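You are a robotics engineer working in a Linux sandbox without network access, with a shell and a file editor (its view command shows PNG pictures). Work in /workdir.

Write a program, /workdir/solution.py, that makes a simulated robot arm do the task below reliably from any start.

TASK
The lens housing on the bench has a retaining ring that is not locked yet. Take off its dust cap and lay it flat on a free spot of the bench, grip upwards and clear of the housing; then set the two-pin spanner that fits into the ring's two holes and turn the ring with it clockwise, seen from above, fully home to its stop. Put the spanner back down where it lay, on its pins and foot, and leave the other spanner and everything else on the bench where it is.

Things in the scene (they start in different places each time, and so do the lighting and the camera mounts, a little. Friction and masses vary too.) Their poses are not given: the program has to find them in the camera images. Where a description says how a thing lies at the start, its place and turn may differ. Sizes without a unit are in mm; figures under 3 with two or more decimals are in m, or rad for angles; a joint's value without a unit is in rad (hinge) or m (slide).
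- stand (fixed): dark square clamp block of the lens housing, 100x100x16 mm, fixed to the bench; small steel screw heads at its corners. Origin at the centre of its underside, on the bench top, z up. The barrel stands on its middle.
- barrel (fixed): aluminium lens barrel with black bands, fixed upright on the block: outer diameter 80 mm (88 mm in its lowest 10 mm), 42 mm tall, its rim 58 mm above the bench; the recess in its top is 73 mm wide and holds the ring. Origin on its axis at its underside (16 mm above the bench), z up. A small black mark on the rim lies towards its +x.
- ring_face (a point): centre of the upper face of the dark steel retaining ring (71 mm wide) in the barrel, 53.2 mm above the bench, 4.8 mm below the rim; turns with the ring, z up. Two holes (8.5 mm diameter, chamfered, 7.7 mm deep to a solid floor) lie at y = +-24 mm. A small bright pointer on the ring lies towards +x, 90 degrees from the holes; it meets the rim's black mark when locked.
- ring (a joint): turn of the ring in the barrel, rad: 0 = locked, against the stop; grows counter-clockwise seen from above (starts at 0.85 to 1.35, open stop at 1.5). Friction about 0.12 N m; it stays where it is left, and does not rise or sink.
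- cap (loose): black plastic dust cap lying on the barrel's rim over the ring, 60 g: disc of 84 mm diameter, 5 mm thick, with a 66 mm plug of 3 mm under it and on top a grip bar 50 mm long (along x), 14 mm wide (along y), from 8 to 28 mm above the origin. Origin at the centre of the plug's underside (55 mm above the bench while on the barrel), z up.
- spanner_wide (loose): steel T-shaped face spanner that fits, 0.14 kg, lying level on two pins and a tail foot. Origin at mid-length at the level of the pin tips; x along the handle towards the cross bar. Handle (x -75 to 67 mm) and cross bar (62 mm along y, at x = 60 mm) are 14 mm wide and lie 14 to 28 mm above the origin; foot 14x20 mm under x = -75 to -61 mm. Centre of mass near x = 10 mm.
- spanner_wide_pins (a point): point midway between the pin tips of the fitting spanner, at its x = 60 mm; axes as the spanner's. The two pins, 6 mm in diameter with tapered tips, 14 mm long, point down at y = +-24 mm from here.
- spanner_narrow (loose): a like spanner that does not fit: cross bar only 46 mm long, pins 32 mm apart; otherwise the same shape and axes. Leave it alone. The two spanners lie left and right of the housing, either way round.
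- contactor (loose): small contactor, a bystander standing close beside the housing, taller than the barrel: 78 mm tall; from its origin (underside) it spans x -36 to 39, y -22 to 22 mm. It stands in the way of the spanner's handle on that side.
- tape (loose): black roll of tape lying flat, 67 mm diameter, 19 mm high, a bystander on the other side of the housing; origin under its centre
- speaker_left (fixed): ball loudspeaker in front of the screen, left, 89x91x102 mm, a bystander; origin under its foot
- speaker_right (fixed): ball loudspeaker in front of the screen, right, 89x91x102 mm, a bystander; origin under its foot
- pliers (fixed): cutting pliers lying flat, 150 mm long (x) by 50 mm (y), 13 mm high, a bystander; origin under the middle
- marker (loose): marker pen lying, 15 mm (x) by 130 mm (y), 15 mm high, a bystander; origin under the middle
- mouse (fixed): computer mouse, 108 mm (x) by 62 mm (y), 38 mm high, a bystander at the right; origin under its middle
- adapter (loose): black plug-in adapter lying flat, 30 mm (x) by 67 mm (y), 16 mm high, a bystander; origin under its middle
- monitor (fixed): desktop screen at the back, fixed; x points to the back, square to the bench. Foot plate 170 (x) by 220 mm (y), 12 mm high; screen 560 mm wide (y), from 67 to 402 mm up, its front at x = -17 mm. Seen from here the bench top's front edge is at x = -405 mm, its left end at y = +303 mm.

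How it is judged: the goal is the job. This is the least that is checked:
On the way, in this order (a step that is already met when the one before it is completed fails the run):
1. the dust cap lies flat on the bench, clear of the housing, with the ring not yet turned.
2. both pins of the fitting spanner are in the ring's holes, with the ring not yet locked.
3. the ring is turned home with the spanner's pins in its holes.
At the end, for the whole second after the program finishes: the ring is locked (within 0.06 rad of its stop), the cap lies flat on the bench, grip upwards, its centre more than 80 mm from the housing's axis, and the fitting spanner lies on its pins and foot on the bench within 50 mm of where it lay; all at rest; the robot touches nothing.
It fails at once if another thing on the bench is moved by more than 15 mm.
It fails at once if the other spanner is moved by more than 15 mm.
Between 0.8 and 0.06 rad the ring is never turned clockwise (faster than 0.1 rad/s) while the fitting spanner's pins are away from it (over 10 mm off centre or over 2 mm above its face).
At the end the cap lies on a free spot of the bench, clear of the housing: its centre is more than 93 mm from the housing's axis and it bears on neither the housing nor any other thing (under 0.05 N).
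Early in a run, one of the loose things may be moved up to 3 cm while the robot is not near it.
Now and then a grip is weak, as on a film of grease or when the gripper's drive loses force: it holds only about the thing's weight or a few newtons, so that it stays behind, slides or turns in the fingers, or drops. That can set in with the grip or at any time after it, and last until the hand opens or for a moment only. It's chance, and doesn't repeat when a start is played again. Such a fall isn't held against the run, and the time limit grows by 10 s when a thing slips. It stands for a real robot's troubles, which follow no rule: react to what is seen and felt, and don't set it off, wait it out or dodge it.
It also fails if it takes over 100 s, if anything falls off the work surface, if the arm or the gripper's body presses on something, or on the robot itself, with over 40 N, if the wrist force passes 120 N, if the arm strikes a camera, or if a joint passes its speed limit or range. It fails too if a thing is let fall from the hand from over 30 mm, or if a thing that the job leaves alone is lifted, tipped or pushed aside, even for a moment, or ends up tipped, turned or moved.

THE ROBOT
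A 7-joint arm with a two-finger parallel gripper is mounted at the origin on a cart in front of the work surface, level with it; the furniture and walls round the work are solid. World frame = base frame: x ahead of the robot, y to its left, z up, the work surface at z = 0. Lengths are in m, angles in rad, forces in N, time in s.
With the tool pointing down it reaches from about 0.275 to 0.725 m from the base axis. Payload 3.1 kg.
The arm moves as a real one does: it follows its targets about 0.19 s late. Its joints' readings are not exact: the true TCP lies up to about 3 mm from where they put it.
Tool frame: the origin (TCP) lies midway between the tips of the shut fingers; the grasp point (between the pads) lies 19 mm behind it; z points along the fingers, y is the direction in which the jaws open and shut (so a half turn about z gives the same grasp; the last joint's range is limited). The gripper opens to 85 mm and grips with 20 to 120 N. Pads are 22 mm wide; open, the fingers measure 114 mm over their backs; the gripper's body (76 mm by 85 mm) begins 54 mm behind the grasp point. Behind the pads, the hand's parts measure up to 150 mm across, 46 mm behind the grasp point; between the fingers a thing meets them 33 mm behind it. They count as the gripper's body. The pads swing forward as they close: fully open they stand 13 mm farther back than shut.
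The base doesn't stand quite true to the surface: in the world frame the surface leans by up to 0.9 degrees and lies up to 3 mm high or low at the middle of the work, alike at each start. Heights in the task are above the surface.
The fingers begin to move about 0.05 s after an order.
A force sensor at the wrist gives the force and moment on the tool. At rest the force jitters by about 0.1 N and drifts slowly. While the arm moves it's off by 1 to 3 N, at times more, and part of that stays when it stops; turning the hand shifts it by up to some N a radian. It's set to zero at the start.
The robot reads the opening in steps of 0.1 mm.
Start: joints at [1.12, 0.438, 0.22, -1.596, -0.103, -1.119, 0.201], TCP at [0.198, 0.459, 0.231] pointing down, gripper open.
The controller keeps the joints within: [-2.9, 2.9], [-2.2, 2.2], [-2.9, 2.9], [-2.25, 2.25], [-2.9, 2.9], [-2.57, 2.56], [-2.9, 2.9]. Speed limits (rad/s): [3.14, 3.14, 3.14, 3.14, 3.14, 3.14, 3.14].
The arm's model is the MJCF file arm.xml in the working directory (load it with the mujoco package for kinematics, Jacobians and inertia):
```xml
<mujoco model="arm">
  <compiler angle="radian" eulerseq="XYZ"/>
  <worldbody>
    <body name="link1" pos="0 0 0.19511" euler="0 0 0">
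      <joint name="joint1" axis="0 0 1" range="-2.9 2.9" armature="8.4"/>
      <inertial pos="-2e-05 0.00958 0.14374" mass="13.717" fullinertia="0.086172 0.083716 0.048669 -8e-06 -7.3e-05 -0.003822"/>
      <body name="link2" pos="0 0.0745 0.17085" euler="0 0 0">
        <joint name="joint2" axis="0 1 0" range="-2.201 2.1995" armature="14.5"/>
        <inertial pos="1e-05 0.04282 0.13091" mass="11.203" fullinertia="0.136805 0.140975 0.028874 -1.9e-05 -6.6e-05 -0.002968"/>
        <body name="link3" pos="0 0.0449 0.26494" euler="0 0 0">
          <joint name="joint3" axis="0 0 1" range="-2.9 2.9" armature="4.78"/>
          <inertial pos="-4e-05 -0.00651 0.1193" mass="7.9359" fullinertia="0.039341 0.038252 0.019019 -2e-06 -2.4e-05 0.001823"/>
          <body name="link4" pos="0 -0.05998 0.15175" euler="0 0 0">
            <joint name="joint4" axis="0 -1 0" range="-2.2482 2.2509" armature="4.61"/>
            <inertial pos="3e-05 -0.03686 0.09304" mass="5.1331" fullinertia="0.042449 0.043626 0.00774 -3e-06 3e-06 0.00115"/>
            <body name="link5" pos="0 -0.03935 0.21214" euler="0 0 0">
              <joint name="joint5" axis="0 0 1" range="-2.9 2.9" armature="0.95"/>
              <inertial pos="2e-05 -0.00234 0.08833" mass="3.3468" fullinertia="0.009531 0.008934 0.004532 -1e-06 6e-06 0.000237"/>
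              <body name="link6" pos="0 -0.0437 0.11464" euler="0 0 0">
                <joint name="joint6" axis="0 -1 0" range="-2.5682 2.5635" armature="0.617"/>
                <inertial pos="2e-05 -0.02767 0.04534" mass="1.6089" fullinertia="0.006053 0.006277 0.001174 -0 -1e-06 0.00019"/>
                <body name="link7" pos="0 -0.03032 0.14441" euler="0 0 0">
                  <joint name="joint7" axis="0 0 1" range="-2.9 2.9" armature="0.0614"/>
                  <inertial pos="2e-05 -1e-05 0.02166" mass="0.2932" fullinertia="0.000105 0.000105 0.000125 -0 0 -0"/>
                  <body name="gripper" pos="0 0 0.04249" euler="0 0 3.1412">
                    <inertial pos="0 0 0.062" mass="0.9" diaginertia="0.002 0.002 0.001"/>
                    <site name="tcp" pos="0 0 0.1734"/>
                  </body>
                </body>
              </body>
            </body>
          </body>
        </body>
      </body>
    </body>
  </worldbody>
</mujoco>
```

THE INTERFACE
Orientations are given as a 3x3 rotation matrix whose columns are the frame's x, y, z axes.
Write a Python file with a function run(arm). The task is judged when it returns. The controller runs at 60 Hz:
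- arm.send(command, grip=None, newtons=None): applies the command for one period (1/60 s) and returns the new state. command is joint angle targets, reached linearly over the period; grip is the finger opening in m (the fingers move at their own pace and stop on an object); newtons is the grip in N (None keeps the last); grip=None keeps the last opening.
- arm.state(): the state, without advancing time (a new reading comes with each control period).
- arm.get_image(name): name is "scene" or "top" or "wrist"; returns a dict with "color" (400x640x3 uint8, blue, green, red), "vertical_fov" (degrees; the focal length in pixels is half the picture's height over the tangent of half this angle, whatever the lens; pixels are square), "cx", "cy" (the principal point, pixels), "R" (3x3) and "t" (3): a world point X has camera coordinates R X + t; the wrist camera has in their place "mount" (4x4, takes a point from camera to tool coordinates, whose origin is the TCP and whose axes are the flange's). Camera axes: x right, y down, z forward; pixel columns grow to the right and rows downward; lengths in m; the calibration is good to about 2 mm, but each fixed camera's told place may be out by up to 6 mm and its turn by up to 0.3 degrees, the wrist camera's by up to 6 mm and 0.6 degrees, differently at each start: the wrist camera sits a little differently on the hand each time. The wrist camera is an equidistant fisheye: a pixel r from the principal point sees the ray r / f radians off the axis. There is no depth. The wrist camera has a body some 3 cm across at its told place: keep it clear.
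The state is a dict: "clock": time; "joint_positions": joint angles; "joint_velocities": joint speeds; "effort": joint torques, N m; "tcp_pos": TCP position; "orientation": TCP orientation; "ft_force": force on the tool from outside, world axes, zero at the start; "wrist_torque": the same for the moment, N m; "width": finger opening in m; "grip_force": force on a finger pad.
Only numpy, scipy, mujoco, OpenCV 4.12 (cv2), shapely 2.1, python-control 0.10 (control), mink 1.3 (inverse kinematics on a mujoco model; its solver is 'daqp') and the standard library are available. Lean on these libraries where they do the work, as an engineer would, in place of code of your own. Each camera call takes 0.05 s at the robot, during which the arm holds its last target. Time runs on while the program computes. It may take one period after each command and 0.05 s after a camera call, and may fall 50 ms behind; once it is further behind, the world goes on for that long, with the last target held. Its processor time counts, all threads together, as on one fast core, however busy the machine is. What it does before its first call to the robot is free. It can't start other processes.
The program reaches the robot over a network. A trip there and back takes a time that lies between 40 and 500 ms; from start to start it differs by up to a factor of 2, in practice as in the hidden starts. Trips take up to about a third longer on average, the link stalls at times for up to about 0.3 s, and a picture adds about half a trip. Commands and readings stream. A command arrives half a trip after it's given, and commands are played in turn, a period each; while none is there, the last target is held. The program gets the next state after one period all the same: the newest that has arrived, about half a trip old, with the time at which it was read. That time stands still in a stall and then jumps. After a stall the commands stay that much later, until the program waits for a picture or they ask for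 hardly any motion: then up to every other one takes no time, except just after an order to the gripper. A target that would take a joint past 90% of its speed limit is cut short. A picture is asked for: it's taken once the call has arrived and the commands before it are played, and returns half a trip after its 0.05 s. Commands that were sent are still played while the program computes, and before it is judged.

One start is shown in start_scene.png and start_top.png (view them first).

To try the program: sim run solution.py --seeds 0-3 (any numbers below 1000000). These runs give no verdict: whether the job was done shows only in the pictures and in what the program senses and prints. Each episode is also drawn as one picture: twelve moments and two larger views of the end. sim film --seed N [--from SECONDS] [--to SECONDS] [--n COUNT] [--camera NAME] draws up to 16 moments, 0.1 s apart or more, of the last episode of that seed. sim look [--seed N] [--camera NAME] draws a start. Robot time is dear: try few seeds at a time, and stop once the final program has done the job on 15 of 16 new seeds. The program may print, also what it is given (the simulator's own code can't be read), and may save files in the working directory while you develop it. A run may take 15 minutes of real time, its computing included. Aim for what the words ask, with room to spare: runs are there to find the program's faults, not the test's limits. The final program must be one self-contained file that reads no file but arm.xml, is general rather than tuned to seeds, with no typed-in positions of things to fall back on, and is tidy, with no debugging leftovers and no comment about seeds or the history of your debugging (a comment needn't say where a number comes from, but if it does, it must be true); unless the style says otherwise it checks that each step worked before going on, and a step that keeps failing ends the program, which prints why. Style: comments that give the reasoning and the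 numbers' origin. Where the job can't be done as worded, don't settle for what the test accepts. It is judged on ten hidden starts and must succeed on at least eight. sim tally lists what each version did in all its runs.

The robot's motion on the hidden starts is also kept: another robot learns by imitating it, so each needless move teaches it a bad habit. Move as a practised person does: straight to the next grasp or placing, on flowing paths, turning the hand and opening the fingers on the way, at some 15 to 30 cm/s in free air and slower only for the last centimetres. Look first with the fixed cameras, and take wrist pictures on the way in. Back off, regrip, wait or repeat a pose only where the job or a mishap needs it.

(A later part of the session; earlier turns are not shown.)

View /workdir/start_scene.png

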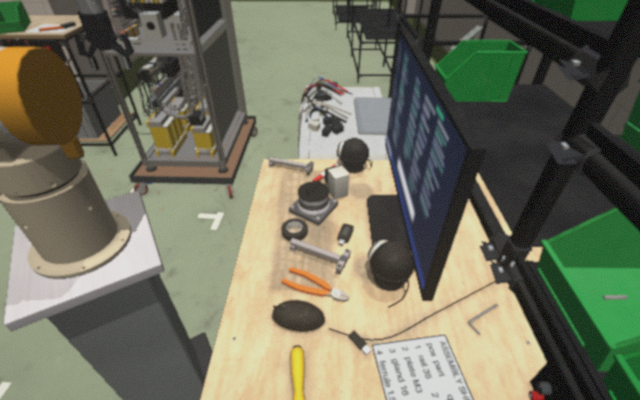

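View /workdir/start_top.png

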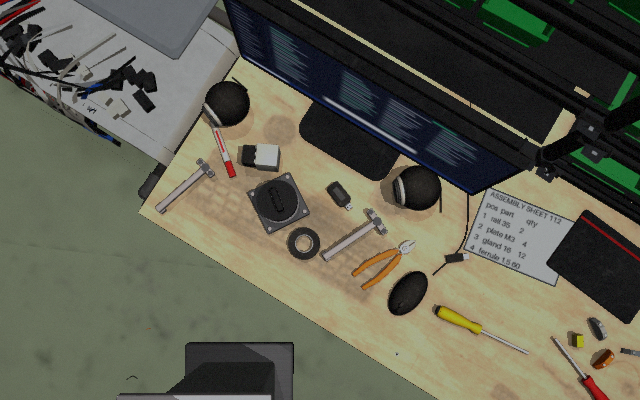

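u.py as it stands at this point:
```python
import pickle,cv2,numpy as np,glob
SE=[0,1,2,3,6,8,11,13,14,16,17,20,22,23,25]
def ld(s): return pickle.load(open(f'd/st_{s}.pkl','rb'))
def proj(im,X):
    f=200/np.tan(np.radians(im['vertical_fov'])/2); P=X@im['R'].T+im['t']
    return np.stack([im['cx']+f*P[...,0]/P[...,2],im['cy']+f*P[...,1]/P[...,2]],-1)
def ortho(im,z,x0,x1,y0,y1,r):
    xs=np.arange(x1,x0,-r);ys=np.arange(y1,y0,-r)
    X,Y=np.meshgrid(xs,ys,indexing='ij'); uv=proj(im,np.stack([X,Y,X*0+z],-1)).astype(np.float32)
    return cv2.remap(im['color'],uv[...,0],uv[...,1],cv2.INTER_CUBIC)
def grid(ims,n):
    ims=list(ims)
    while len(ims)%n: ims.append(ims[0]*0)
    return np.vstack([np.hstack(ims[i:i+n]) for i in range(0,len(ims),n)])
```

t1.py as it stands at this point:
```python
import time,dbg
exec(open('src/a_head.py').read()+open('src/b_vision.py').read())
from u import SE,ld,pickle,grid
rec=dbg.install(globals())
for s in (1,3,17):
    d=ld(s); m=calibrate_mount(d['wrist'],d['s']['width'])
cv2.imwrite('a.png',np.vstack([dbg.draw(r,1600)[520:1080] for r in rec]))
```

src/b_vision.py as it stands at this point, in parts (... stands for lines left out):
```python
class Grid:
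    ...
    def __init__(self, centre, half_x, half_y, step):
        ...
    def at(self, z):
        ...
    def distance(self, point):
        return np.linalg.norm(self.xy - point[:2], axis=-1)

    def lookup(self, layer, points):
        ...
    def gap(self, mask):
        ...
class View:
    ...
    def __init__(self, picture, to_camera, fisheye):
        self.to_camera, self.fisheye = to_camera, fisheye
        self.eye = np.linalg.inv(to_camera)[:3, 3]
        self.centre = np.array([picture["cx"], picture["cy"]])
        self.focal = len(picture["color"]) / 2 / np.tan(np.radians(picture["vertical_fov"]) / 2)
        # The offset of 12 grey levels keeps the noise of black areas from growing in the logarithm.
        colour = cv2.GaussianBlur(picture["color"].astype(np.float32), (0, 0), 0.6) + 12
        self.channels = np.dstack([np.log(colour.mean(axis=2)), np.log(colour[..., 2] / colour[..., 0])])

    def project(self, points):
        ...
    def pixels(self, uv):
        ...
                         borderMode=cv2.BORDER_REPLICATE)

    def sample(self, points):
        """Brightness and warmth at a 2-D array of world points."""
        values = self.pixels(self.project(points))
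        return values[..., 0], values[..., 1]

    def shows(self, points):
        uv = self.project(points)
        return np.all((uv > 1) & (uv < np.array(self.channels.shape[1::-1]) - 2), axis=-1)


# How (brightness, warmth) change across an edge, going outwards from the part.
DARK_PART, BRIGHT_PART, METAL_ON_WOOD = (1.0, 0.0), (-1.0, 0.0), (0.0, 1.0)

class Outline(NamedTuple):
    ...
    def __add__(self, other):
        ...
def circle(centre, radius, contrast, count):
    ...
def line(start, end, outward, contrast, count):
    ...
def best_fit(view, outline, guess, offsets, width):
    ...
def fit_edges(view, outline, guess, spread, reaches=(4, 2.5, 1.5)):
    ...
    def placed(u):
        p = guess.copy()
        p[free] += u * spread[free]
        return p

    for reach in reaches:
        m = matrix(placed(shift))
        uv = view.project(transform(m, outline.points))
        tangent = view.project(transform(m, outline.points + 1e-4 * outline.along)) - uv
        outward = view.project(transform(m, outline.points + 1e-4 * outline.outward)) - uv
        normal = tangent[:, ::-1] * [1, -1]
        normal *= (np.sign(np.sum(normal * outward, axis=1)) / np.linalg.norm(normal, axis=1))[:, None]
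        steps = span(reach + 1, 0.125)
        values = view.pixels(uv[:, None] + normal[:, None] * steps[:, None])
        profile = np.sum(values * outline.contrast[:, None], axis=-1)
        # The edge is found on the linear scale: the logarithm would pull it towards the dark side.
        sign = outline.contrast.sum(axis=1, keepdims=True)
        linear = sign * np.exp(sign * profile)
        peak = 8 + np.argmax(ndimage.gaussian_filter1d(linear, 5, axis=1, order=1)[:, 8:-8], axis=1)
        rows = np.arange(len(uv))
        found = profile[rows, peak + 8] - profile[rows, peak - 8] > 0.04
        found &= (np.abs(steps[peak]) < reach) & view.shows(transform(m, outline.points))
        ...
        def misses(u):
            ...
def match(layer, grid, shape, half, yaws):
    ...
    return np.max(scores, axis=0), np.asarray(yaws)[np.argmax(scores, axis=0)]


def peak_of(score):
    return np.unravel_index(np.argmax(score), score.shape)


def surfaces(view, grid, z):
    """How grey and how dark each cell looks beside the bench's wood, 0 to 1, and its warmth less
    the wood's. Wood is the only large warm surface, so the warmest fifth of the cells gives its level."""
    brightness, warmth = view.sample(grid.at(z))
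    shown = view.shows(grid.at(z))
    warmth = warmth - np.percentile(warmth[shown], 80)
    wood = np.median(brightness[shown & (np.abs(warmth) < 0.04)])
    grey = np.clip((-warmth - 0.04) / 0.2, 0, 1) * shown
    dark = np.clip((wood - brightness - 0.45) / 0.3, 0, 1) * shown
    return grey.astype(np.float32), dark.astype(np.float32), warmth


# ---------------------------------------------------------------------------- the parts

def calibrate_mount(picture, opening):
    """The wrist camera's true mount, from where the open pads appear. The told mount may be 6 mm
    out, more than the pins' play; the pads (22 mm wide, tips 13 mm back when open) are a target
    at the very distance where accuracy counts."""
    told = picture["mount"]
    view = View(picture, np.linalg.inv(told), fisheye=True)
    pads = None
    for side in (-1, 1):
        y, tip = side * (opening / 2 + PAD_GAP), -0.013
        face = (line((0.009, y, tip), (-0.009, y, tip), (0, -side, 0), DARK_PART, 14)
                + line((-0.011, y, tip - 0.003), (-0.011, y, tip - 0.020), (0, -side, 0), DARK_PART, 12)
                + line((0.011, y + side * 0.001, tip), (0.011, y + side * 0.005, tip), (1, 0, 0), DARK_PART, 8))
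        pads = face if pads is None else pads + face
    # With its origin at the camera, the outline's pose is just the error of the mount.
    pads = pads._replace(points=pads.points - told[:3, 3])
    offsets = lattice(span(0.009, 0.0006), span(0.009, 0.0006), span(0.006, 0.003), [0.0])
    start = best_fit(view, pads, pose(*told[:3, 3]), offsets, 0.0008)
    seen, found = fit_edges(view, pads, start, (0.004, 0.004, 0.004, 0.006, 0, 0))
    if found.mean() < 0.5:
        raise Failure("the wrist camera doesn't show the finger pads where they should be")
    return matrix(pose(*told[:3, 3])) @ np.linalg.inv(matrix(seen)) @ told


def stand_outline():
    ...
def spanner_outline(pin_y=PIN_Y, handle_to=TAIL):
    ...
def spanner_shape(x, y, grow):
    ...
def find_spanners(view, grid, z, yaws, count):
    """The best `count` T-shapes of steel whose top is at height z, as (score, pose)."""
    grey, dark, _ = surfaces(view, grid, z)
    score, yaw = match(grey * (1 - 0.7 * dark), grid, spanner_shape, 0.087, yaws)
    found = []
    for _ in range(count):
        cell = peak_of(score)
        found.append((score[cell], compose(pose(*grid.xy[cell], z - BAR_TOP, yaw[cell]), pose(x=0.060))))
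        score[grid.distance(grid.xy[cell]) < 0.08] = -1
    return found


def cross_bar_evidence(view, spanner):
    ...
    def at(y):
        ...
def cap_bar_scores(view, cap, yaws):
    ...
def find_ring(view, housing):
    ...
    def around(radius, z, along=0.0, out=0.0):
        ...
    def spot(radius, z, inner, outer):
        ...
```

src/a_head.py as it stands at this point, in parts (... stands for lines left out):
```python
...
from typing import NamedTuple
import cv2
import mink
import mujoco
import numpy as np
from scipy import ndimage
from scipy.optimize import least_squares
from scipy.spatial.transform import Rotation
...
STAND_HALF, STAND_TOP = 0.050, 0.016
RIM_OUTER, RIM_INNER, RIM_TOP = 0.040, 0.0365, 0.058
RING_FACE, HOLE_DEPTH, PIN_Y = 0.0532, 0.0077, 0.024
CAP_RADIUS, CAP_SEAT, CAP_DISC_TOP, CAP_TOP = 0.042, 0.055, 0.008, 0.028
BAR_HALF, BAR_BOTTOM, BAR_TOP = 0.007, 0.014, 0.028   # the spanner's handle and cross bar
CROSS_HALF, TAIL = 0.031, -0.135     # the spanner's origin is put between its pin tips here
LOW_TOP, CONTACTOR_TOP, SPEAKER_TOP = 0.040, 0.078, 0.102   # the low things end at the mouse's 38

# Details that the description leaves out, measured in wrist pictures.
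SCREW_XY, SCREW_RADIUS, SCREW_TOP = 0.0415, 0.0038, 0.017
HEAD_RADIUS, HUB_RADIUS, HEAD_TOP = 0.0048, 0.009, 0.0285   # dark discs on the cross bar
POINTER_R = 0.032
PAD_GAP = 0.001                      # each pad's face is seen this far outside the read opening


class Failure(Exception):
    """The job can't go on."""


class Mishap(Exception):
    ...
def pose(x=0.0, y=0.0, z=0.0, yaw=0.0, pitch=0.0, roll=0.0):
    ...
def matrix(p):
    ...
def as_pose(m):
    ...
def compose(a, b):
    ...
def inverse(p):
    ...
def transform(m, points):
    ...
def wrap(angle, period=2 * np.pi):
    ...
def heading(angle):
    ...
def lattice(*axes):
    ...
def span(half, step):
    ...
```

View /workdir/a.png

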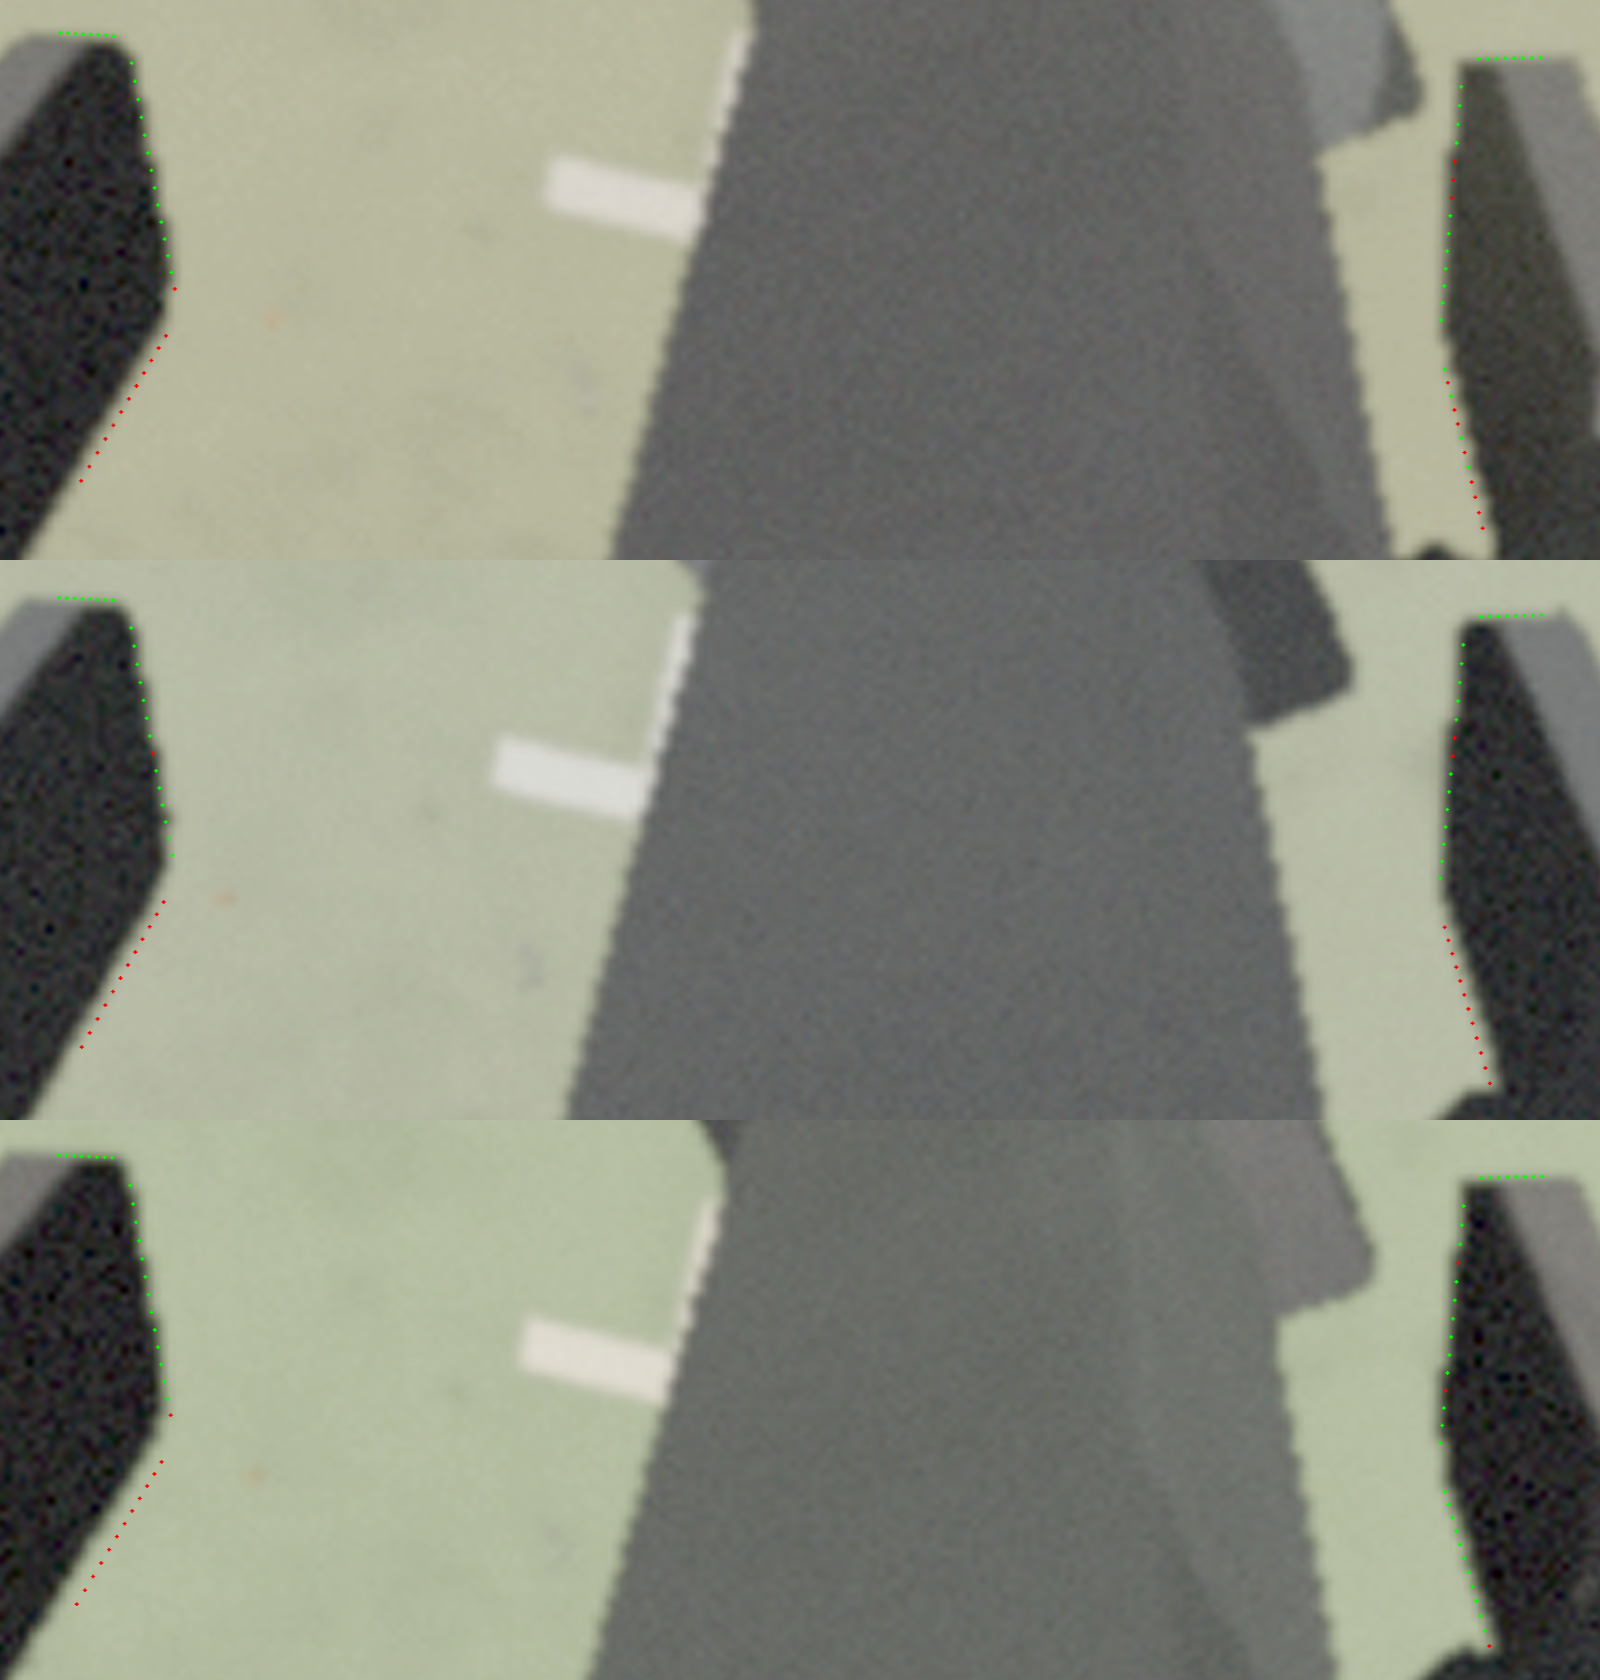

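```bash
cd /workdir; python - <<'E'
s=open('src/b_vision.py').read()
s=s.replace("line((-0.011, y, tip - 0.003), (-0.011, y, tip - 0.020)","line((-PAD_HALF, y, tip - 0.003), (-PAD_HALF, y, tip - 0.020)")
s=s.replace("line((0.011, y + side * 0.001, tip), (0.011, y + side * 0.005, tip)","line((PAD_HALF, y + side * 0.001, tip), (PAD_HALF, y + side * 0.005, tip)")
open('src/b_vision.py','w').write(s)
s=open('src/a_head.py').read()
s=s.replace("PAD_GAP = 0.001                      # each pad's face is seen this far outside the read opening","PAD_HALF, PAD_GAP = 0.0103, 0.001    # a pad's face: half its width, how far outside the read opening")
open('src/a_head.py','w').write(s)
E
cat > src/c_bench.py <<'E'

# ---------------------------------------------------------------------------- the bench

def fixed_view(picture):
    to_camera = np.eye(4)
    to_camera[:3, :3], to_camera[:3, 3] = picture["R"], picture["t"]
    return View(picture, to_camera, fisheye=False)


def square_shape(x, y, grow):
    return np.maximum(np.abs(x), np.abs(y)) < STAND_HALF + grow


def disc_shape(x, y, grow):
    return np.hypot(x, y) < CAP_RADIUS + grow


def opened(mask, radius, grid):
    """The parts of a mask into which a disc of this radius fits."""
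    return grid.gap(grid.gap(~mask) > radius) <= radius


class Bench:
    """What the top camera shows: where the parts are, what is bare wood, and how high things stand."""

    def __init__(self, picture):
        self.view = view = fixed_view(picture)
        # Both rasters cover the part of the arm's reach that lies ahead of the base.
        self.grid = Grid((0.45, -0.2), 0.38, 0.52, 0.002)
        self.coarse = Grid((0.45, -0.2), 0.38, 0.52, 0.004)
        self.housing = self.find_housing()
        self.bare = self.bare_wood(view)
        self.wide, self.narrow = self.tell_spanners()
        self.contactor, contactor_cells = self.find_contactor()

        # The speakers are the only tall black things, apart from the screen, which is blue.
        grid = self.grid
        _, dark, warmth = surfaces(view, grid, 0.05)
        from_housing = grid.distance(self.housing)
        self.screen = opened(warmth < -0.8, 0.01, grid)
        self.speakers = opened(ndimage.binary_closing(dark > 0.5, iterations=3) & (from_housing > 0.07), 0.034, grid)
        self.contactor_cells = contactor_cells
        # Things are grown by 12 mm for the arm's lag and the picture's error; the contactor, being
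        # loose, also by the 30 mm that it may yet be moved.
        self.heights = np.max([top * (grid.gap(cells) < margin) for top, cells, margin in (
            (LOW_TOP, ~self.bare, 0.012), (RIM_TOP, from_housing < RIM_OUTER, 0.012),
            (CONTACTOR_TOP, contactor_cells, 0.035), (SPEAKER_TOP, self.speakers, 0.012))], axis=0)

    def find_housing(self):
        """Dark squares of the stand's size are the candidates; four bright screws decide."""
        grid = self.coarse
        grey, dark, _ = surfaces(self.view, grid, STAND_TOP)
        score, yaw = match(np.maximum(grey, dark), grid, square_shape, 0.085, np.arange(0, np.pi / 2, 0.13))
        offsets = lattice(span(0.008, 0.001), span(0.008, 0.001), [0.0], span(0.09, 0.03))
        for _ in range(4):
            cell = peak_of(score)
            start = best_fit(self.view, stand_outline(), pose(*grid.xy[cell], 0, yaw[cell]), offsets, 0.0025)
            housing, found = fit_edges(self.view, stand_outline(), start, (0.003, 0.003, 0, 0.05, 0, 0), (1.5,))
            if found.mean() > 0.55:
                return housing
            score[grid.distance(grid.xy[cell]) < 0.05] = -1
        raise Failure("the lens housing doesn't show in the top picture")

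    def bare_wood(self, view):
        """Cells that are neither grey, dark nor coloured. Specks are the wood's grain."""
        grey, dark, warmth = surfaces(view, self.grid, 0.01)
        shadow = (dark > 0.5) & (warmth > -0.1)
        thing = (grey > 0.7) | ((dark > 0.5) & ~shadow) | (warmth > 0.25) | ~view.shows(self.grid.at(0.01))
        return ~ndimage.binary_opening(thing, np.ones((3, 3)))

    def tell_spanners(self):
        found = find_spanners(self.view, self.coarse, BAR_TOP, np.arange(-np.pi, np.pi, 0.1), 2)
        self.scores = [f[0] for f in found]
        rated = sorted((cross_bar_evidence(self.view, spanner) for score, spanner in found if score > 0.4),
                       key=lambda pair: -pair[0])
        self.ev = [r[0] for r in rated]
        if not rated:
            raise Failure("no spanner shows in the top picture")
        return rated[0][1], rated[1][1] if len(rated) > 1 else None

    def find_contactor(self):
        """The contactor is the one broad, light grey thing near the housing."""
        grid = self.grid
        grey, dark, _ = surfaces(self.view, grid, 0.06)
        from_housing = grid.distance(self.housing)
        light = cv2.GaussianBlur(grey * (1 - dark), (0, 0), 0.010 / grid.step)
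        wood = cv2.GaussianBlur(self.bare.astype(np.float32), (0, 0), 0.025 / grid.step)
        # Wood round it tells it from the floor beyond the bench's edge.
        cell = peak_of(np.where((from_housing > 0.07) & (from_housing < 0.16), light + 0.5 * wood, 0))
        cells = (grid.distance(grid.xy[cell]) < 0.058) & (from_housing > 0.06) & (np.maximum(grey, dark) > 0.5)
        return grid.xy[cell], opened(cells, 0.010, grid)

E
cat > t2.py <<'E'
import time,dbg
exec(open('src/a_head.py').read()+open('src/b_vision.py').read()+open('src/c_bench.py').read())
from u import SE,ld,pickle,grid,ortho
rec=dbg.install(globals()); A=[]
for s in SE:
    d=ld(s); t=time.process_time(); b=Bench(d['top']); t=time.process_time()-t
    yaws=np.arange(0,np.pi,np.pi/60); sc=cap_bar_scores(b.view,b.housing+pose(z=CAP_SEAT),yaws)
    print(s,round(t,2),b.housing[[0,1,3]].round(3),rec[-1][2].mean().round(2),np.round(b.scores,2),np.round(b.ev,2),b.wide[[0,1,3]].round(3),np.degrees(yaws[sc.argmax()]).round(),sc.max().round(1))
    uv=b.view.project(b.grid.at(.02)).astype(np.float32); o=cv2.remap(d['top']['color'],uv,None,1)
    for m,c in ((~b.bare,(0,255,0)),(b.speakers,(255,0,255)),(b.screen,(255,255,0)),(b.contactor_cells,(0,0,255))):
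        cv2.drawContours(o,cv2.findContours(m.astype(np.uint8),cv2.RETR_LIST,1)[0],-1,c,1)
    px=lambda p:(int((p[0]-b.grid.xs[0])/.002),int((p[1]-b.grid.ys[0])/.002))
    cv2.line(o,px(b.wide),px(compose(b.wide,pose(x=-.135))),(255,0,0),2); cv2.circle(o,px(b.housing),3,(0,255,255))
    A.append(np.ascontiguousarray(o.transpose(1,0,2)[::-1,::-1]))
cv2.imwrite('a.png',grid(A,4))
E
python t2.py
```

View /workdir/a.png

```text
0 1.64 [ 0.54  -0.081  0.367] 0.99 [0.86 0.84] [ 0.67 -0.46] [ 0.509 -0.399 -0.802] 108.0 76.8
1 1.42 [ 0.463 -0.123  0.556] 1.0 [0.88 0.81] [ 0.51 -0.5 ] [ 0.41  -0.406 -1.122] 15.0 27.6
2 1.43 [ 0.467 -0.159  0.408] 1.0 [0.84 0.82] [ 0.67 -0.53] [ 0.438 -0.394 -0.942] 93.0 75.5
3 1.43 [ 0.492 -0.148  0.485] 1.0 [0.85 0.81] [ 0.71 -0.46] [ 0.416 -0.425 -1.242] 165.0 253.2
6 1.42 [ 0.494 -0.199  0.446] 1.0 [0.86 0.81] [ 0.59 -0.54] [ 0.627 -0.03  -1.002] 144.0 47.8
8 1.44 [ 0.488 -0.134  0.565] 1.0 [0.87 0.79] [ 0.63 -0.46] [ 0.433 -0.402 -1.342] 57.0 82.3
11 1.48 [ 0.461 -0.157  0.372] 1.0 [0.84 0.8 ] [0.7  0.04] [ 0.604 -0.027 -0.982] 87.0 9.6
13 1.45 [ 0.455 -0.145  0.562] 1.0 [0.89 0.87] [ 0.61 -0.44] [ 0.621 -0.046 -0.962] 87.0 162.5
14 1.53 [ 0.45  -0.184  0.543] 1.0 [0.87 0.84] [ 0.72 -0.81] [ 0.614 -0.058 -0.862] 144.0 79.6
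16 1.45 [ 0.486 -0.26   0.44 ] 1.0 [0.84 0.77] [ 0.76 -0.85] [ 0.508 -0.145 -1.162] 51.0 55.3
17 1.54 [ 0.52  -0.219  0.439] 1.0 [0.87 0.85] [ 0.57 -0.66] [ 0.567 -0.08  -1.082] 120.0 47.0
20 1.61 [ 0.471 -0.141  0.482] 0.98 [0.86 0.85] [ 0.63 -0.52] [ 0.65  -0.034 -0.902] 39.0 7.1
22 1.44 [ 0.461 -0.164  0.495] 1.0 [0.88 0.8 ] [ 0.69 -0.59] [ 0.636 -0.049 -0.802] 45.0 150.5
23 1.43 [ 0.517 -0.163  0.386] 0.97 [0.83 0.81] [ 0.7  -0.63] [ 0.526 -0.389 -0.942] 147.0 5.6
25 1.42 [ 0.496 -0.177  0.445] 1.0 [0.87 0.84] [ 0.57 -0.49] [ 0.508 -0.388 -0.662] 69.0 3.5
```

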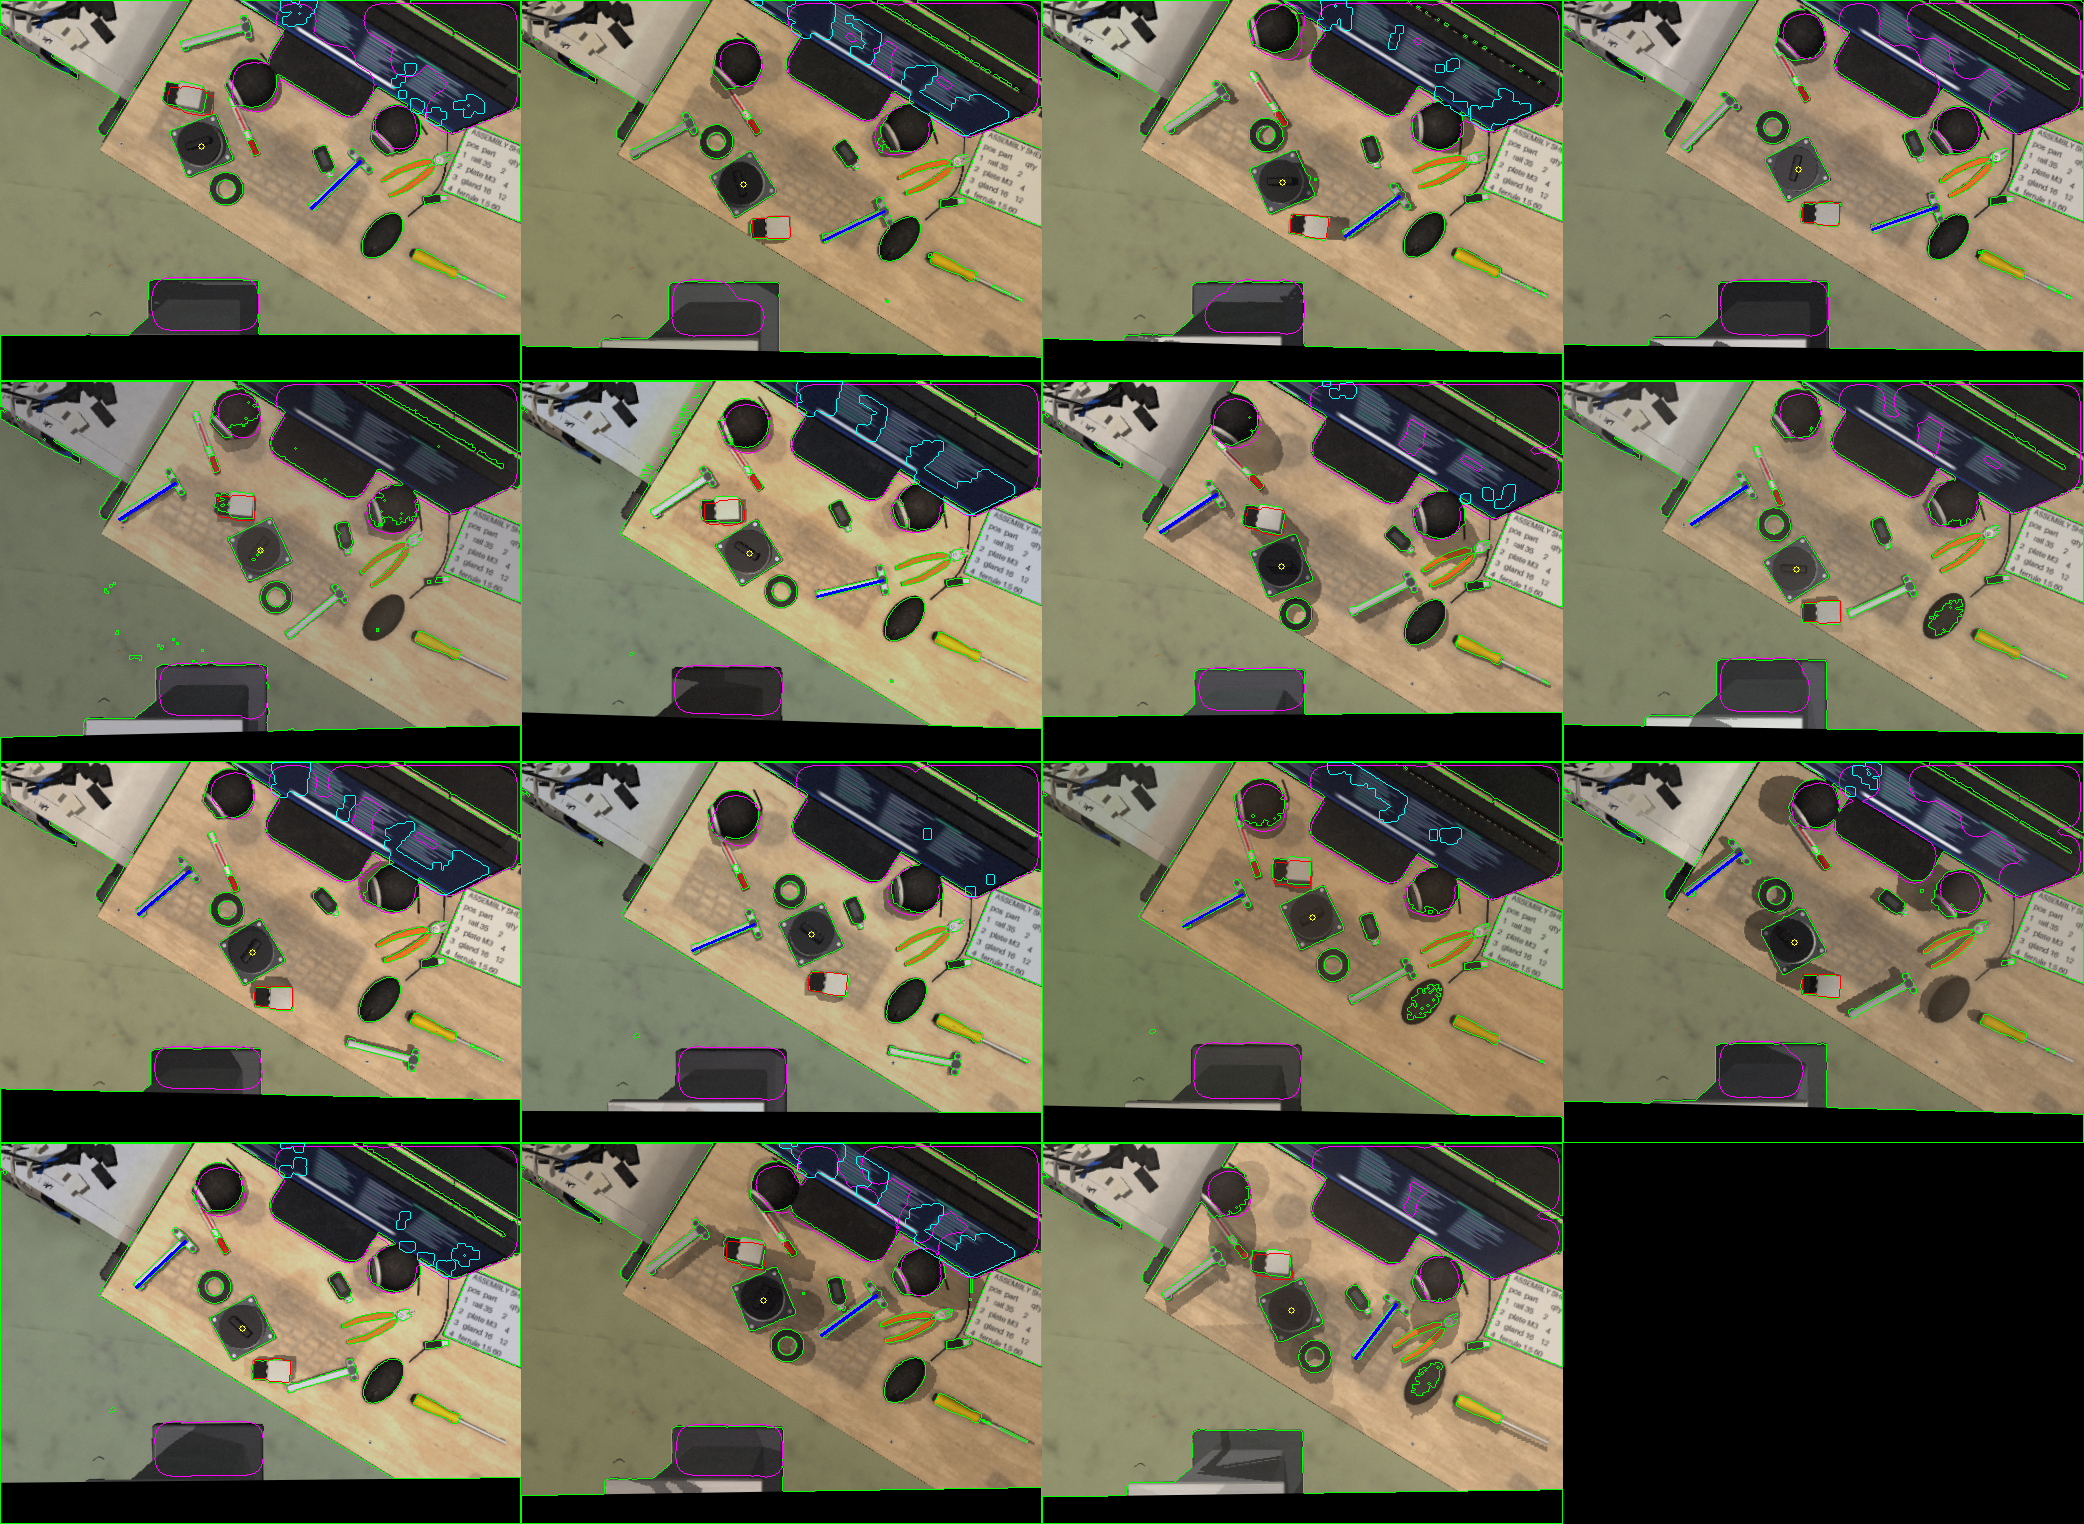

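```bash
cd /workdir; python - <<'E'
s=open('src/b_vision.py').read()
s=s.replace('''        self.channels = np.dstack([np.log(colour.mean(axis=2)), np.log(colour[..., 2] / colour[..., 0])])
''','''        blue, green, red = cv2.split(colour)
        self.channels = cv2.merge([cv2.log((blue + green + red) / 3), cv2.log(red / blue)])
        self.redness = cv2.log(red / green)      # tells the bench from the green floor
''')
a=s.index('def surfaces'); b=s.index('# ---------------------------------------------------------------------------- the parts')
s=s[:a]+'''class Surfaces:
    """A picture laid on a raster at height z: how grey and how dark each cell looks beside the
    bench's wood (0 to 1), and which cells are bare wood. Wood is the only large warm surface,
    so the warmest fifth of the cells gives its colour."""

    def __init__(self, view, grid, z):
        uv = view.project(grid.at(z)).astype(np.float32)
        self.shown = view.contains(uv)
        brightness, warmth = cv2.split(view.pixels(uv))
        redness = cv2.remap(view.redness, uv, None, cv2.INTER_LINEAR)
        self.warmth = warmth - np.percentile(warmth[self.shown], 80)
        wood = self.shown & (np.abs(self.warmth) < 0.04)
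        brightness, redness = brightness - np.median(brightness[wood]), redness - np.median(redness[wood])
        self.grey = np.float32(np.clip((-self.warmth - 0.04) / 0.2, 0, 1) * self.shown)
        self.dark = np.float32(np.clip((-brightness - 0.45) / 0.3, 0, 1) * self.shown)
        # Overexposed wood loses its redness too, hence the bound on brightness. Deep shadows count
        # as things, since black plastic with a sheen looks just like them.
        floor = (redness < -0.11) & (brightness < 0)
        thing = (self.grey > 0.7) | (self.dark > 0.3) | (self.warmth > 0.25) | floor | ~self.shown
        self.bare = ~ndimage.binary_opening(thing, np.ones((3, 3)))   # specks are the wood's grain


'''+s[b:]
s=s.replace('''    def shows(self, points):
        uv = self.project(points)
        return np.all((uv > 1) & (uv < np.array(self.channels.shape[1::-1]) - 2), axis=-1)''','''    def contains(self, uv):
        height, width = self.redness.shape
        return (uv[..., 0] > 1) & (uv[..., 0] < width - 2) & (uv[..., 1] > 1) & (uv[..., 1] < height - 2)''')
s=s.replace("view.shows(transform(m, outline.points))","view.contains(uv)")
s=s.replace('''    grey, dark, _ = surfaces(view, grid, z)
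    score, yaw = match(grey * (1 - 0.7 * dark)''','''    seen = Surfaces(view, grid, z)
    score, yaw = match(seen.grey * (1 - 0.7 * seen.dark)''')
s=s.replace("return np.linalg.norm(self.xy - point[:2], axis=-1)","return np.hypot(self.xs - point[0], self.ys[:, None] - point[1])")
open('src/b_vision.py','w').write(s)
s=open('src/c_bench.py').read()
a=s.index('    def bare_wood'); b=s.index('    def tell_spanners'); s=s[:a]+s[b:]
s=s.replace("self.bare_wood(view)","Surfaces(view, self.grid, 0.01).bare")
s=s.replace("        self.contactor, contactor_cells = self.find_contactor()","        seen = Surfaces(view, self.grid, 0.05)\n        self.contactor, contactor_cells = self.find_contactor(seen)")
s=s.replace("        _, dark, warmth = surfaces(view, grid, 0.05)\n","").replace("opened(warmth < -0.8","opened(seen.warmth < -0.58").replace("closing(dark >","closing(seen.dark >")
s=s.replace("grey, dark, _ = surfaces(self.view, grid, STAND_TOP)","seen = Surfaces(self.view, grid, STAND_TOP)").replace("match(np.maximum(grey, dark)","match(np.maximum(seen.grey, seen.dark)")
s=s.replace("def find_contactor(self)","def find_contactor(self, seen)").replace("        grey, dark, _ = surfaces(self.view, grid, 0.06)\n","        grey, dark = seen.grey, seen.dark\n")
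open('src/c_bench.py','w').write(s)
E
cat >> t2.py <<'E'
import cProfile,pstats
cv2.setNumThreads(1)
cProfile.run("Bench(d['top'])",'p.prof'); pstats.Stats('p.prof').sort_stats('cumtime').print_stats(16)
E
python t2.py | cut -c1-130; env | grep -i thread
```

View /workdir/a.png

```text
0 1.67 [ 0.54  -0.081  0.367] 0.99 [0.86 0.84] [ 0.67 -0.46] [ 0.509 -0.399 -0.802] 108.0 76.8
1 1.38 [ 0.463 -0.123  0.556] 1.0 [0.88 0.81] [ 0.51 -0.5 ] [ 0.41  -0.406 -1.122] 15.0 27.6
2 1.36 [ 0.467 -0.159  0.408] 1.0 [0.84 0.82] [ 0.67 -0.53] [ 0.438 -0.394 -0.942] 93.0 75.5
3 1.34 [ 0.492 -0.148  0.485] 1.0 [0.85 0.81] [ 0.71 -0.46] [ 0.416 -0.425 -1.242] 165.0 253.2
6 1.36 [ 0.494 -0.199  0.446] 1.0 [0.86 0.81] [ 0.59 -0.54] [ 0.627 -0.03  -1.002] 144.0 47.8
8 1.58 [ 0.488 -0.134  0.565] 1.0 [0.87 0.79] [ 0.63 -0.46] [ 0.433 -0.402 -1.342] 57.0 82.3
11 1.47 [ 0.461 -0.157  0.372] 1.0 [0.84 0.8 ] [0.7  0.04] [ 0.604 -0.027 -0.982] 87.0 9.6
13 1.45 [ 0.455 -0.145  0.562] 1.0 [0.89 0.87] [ 0.61 -0.44] [ 0.621 -0.046 -0.962] 87.0 162.5
14 1.4 [ 0.45  -0.184  0.543] 1.0 [0.87 0.84] [ 0.72 -0.81] [ 0.614 -0.058 -0.862] 144.0 79.6
16 1.41 [ 0.486 -0.26   0.44 ] 1.0 [0.84 0.77] [ 0.76 -0.85] [ 0.508 -0.145 -1.162] 51.0 55.3
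17 1.35 [ 0.52  -0.219  0.439] 1.0 [0.87 0.85] [ 0.57 -0.66] [ 0.567 -0.08  -1.082] 120.0 47.0
20 1.34 [ 0.471 -0.141  0.482] 0.98 [0.86 0.85] [ 0.63 -0.52] [ 0.65  -0.034 -0.902] 39.0 7.1
22 1.36 [ 0.461 -0.164  0.495] 1.0 [0.88 0.8 ] [ 0.69 -0.59] [ 0.636 -0.049 -0.802] 45.0 150.5
23 1.52 [ 0.517 -0.163  0.386] 0.97 [0.83 0.81] [ 0.7  -0.63] [ 0.526 -0.389 -0.942] 147.0 5.6
25 1.37 [ 0.496 -0.177  0.445] 1.0 [0.87 0.84] [ 0.57 -0.49] [ 0.508 -0.388 -0.662] 69.0 3.5
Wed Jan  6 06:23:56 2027    p.prof

         11625 function calls (11603 primitive calls) in 1.409 seconds

   Ordered by: cumulative time
   List reduced from 374 to 16 due to restriction <16>

   ncalls  tottime  percall  cumtime  percall filename:lineno(function)
        1    0.000    0.000    1.409    1.409 {built-in method builtins.exec}
        1    0.000    0.000    1.409    1.409 <string>:1(<module>)
        1    0.002    0.002    1.409    1.409 <string>:445(__init__)
        2    0.021    0.011    1.220    0.610 <string>:236(match)
       76    1.160    0.015    1.160    0.015 {filter2D}
        1    0.000    0.000    1.049    1.049 <string>:483(tell_spanners)
        1    0.000    0.000    1.018    1.018 <string>:338(find_spanners)
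        1    0.000    0.000    0.263    0.263 <string>:468(find_housing)
        4    0.012    0.003    0.073    0.018 <string>:263(__init__)
        3    0.012    0.004    0.061    0.020 <string>:185(best_fit)
       36    0.029    0.001    0.053    0.001 <string>:135(project)
    43/25    0.000    0.000    0.031    0.001 {built-in method builtins.sorted}
        3    0.000    0.000    0.031    0.010 <string>:486(<genexpr>)
        2    0.000    0.000    0.031    0.016 <string>:350(cross_bar_evidence)
       86    0.026    0.000    0.026    0.000 <string>:73(transform)
```

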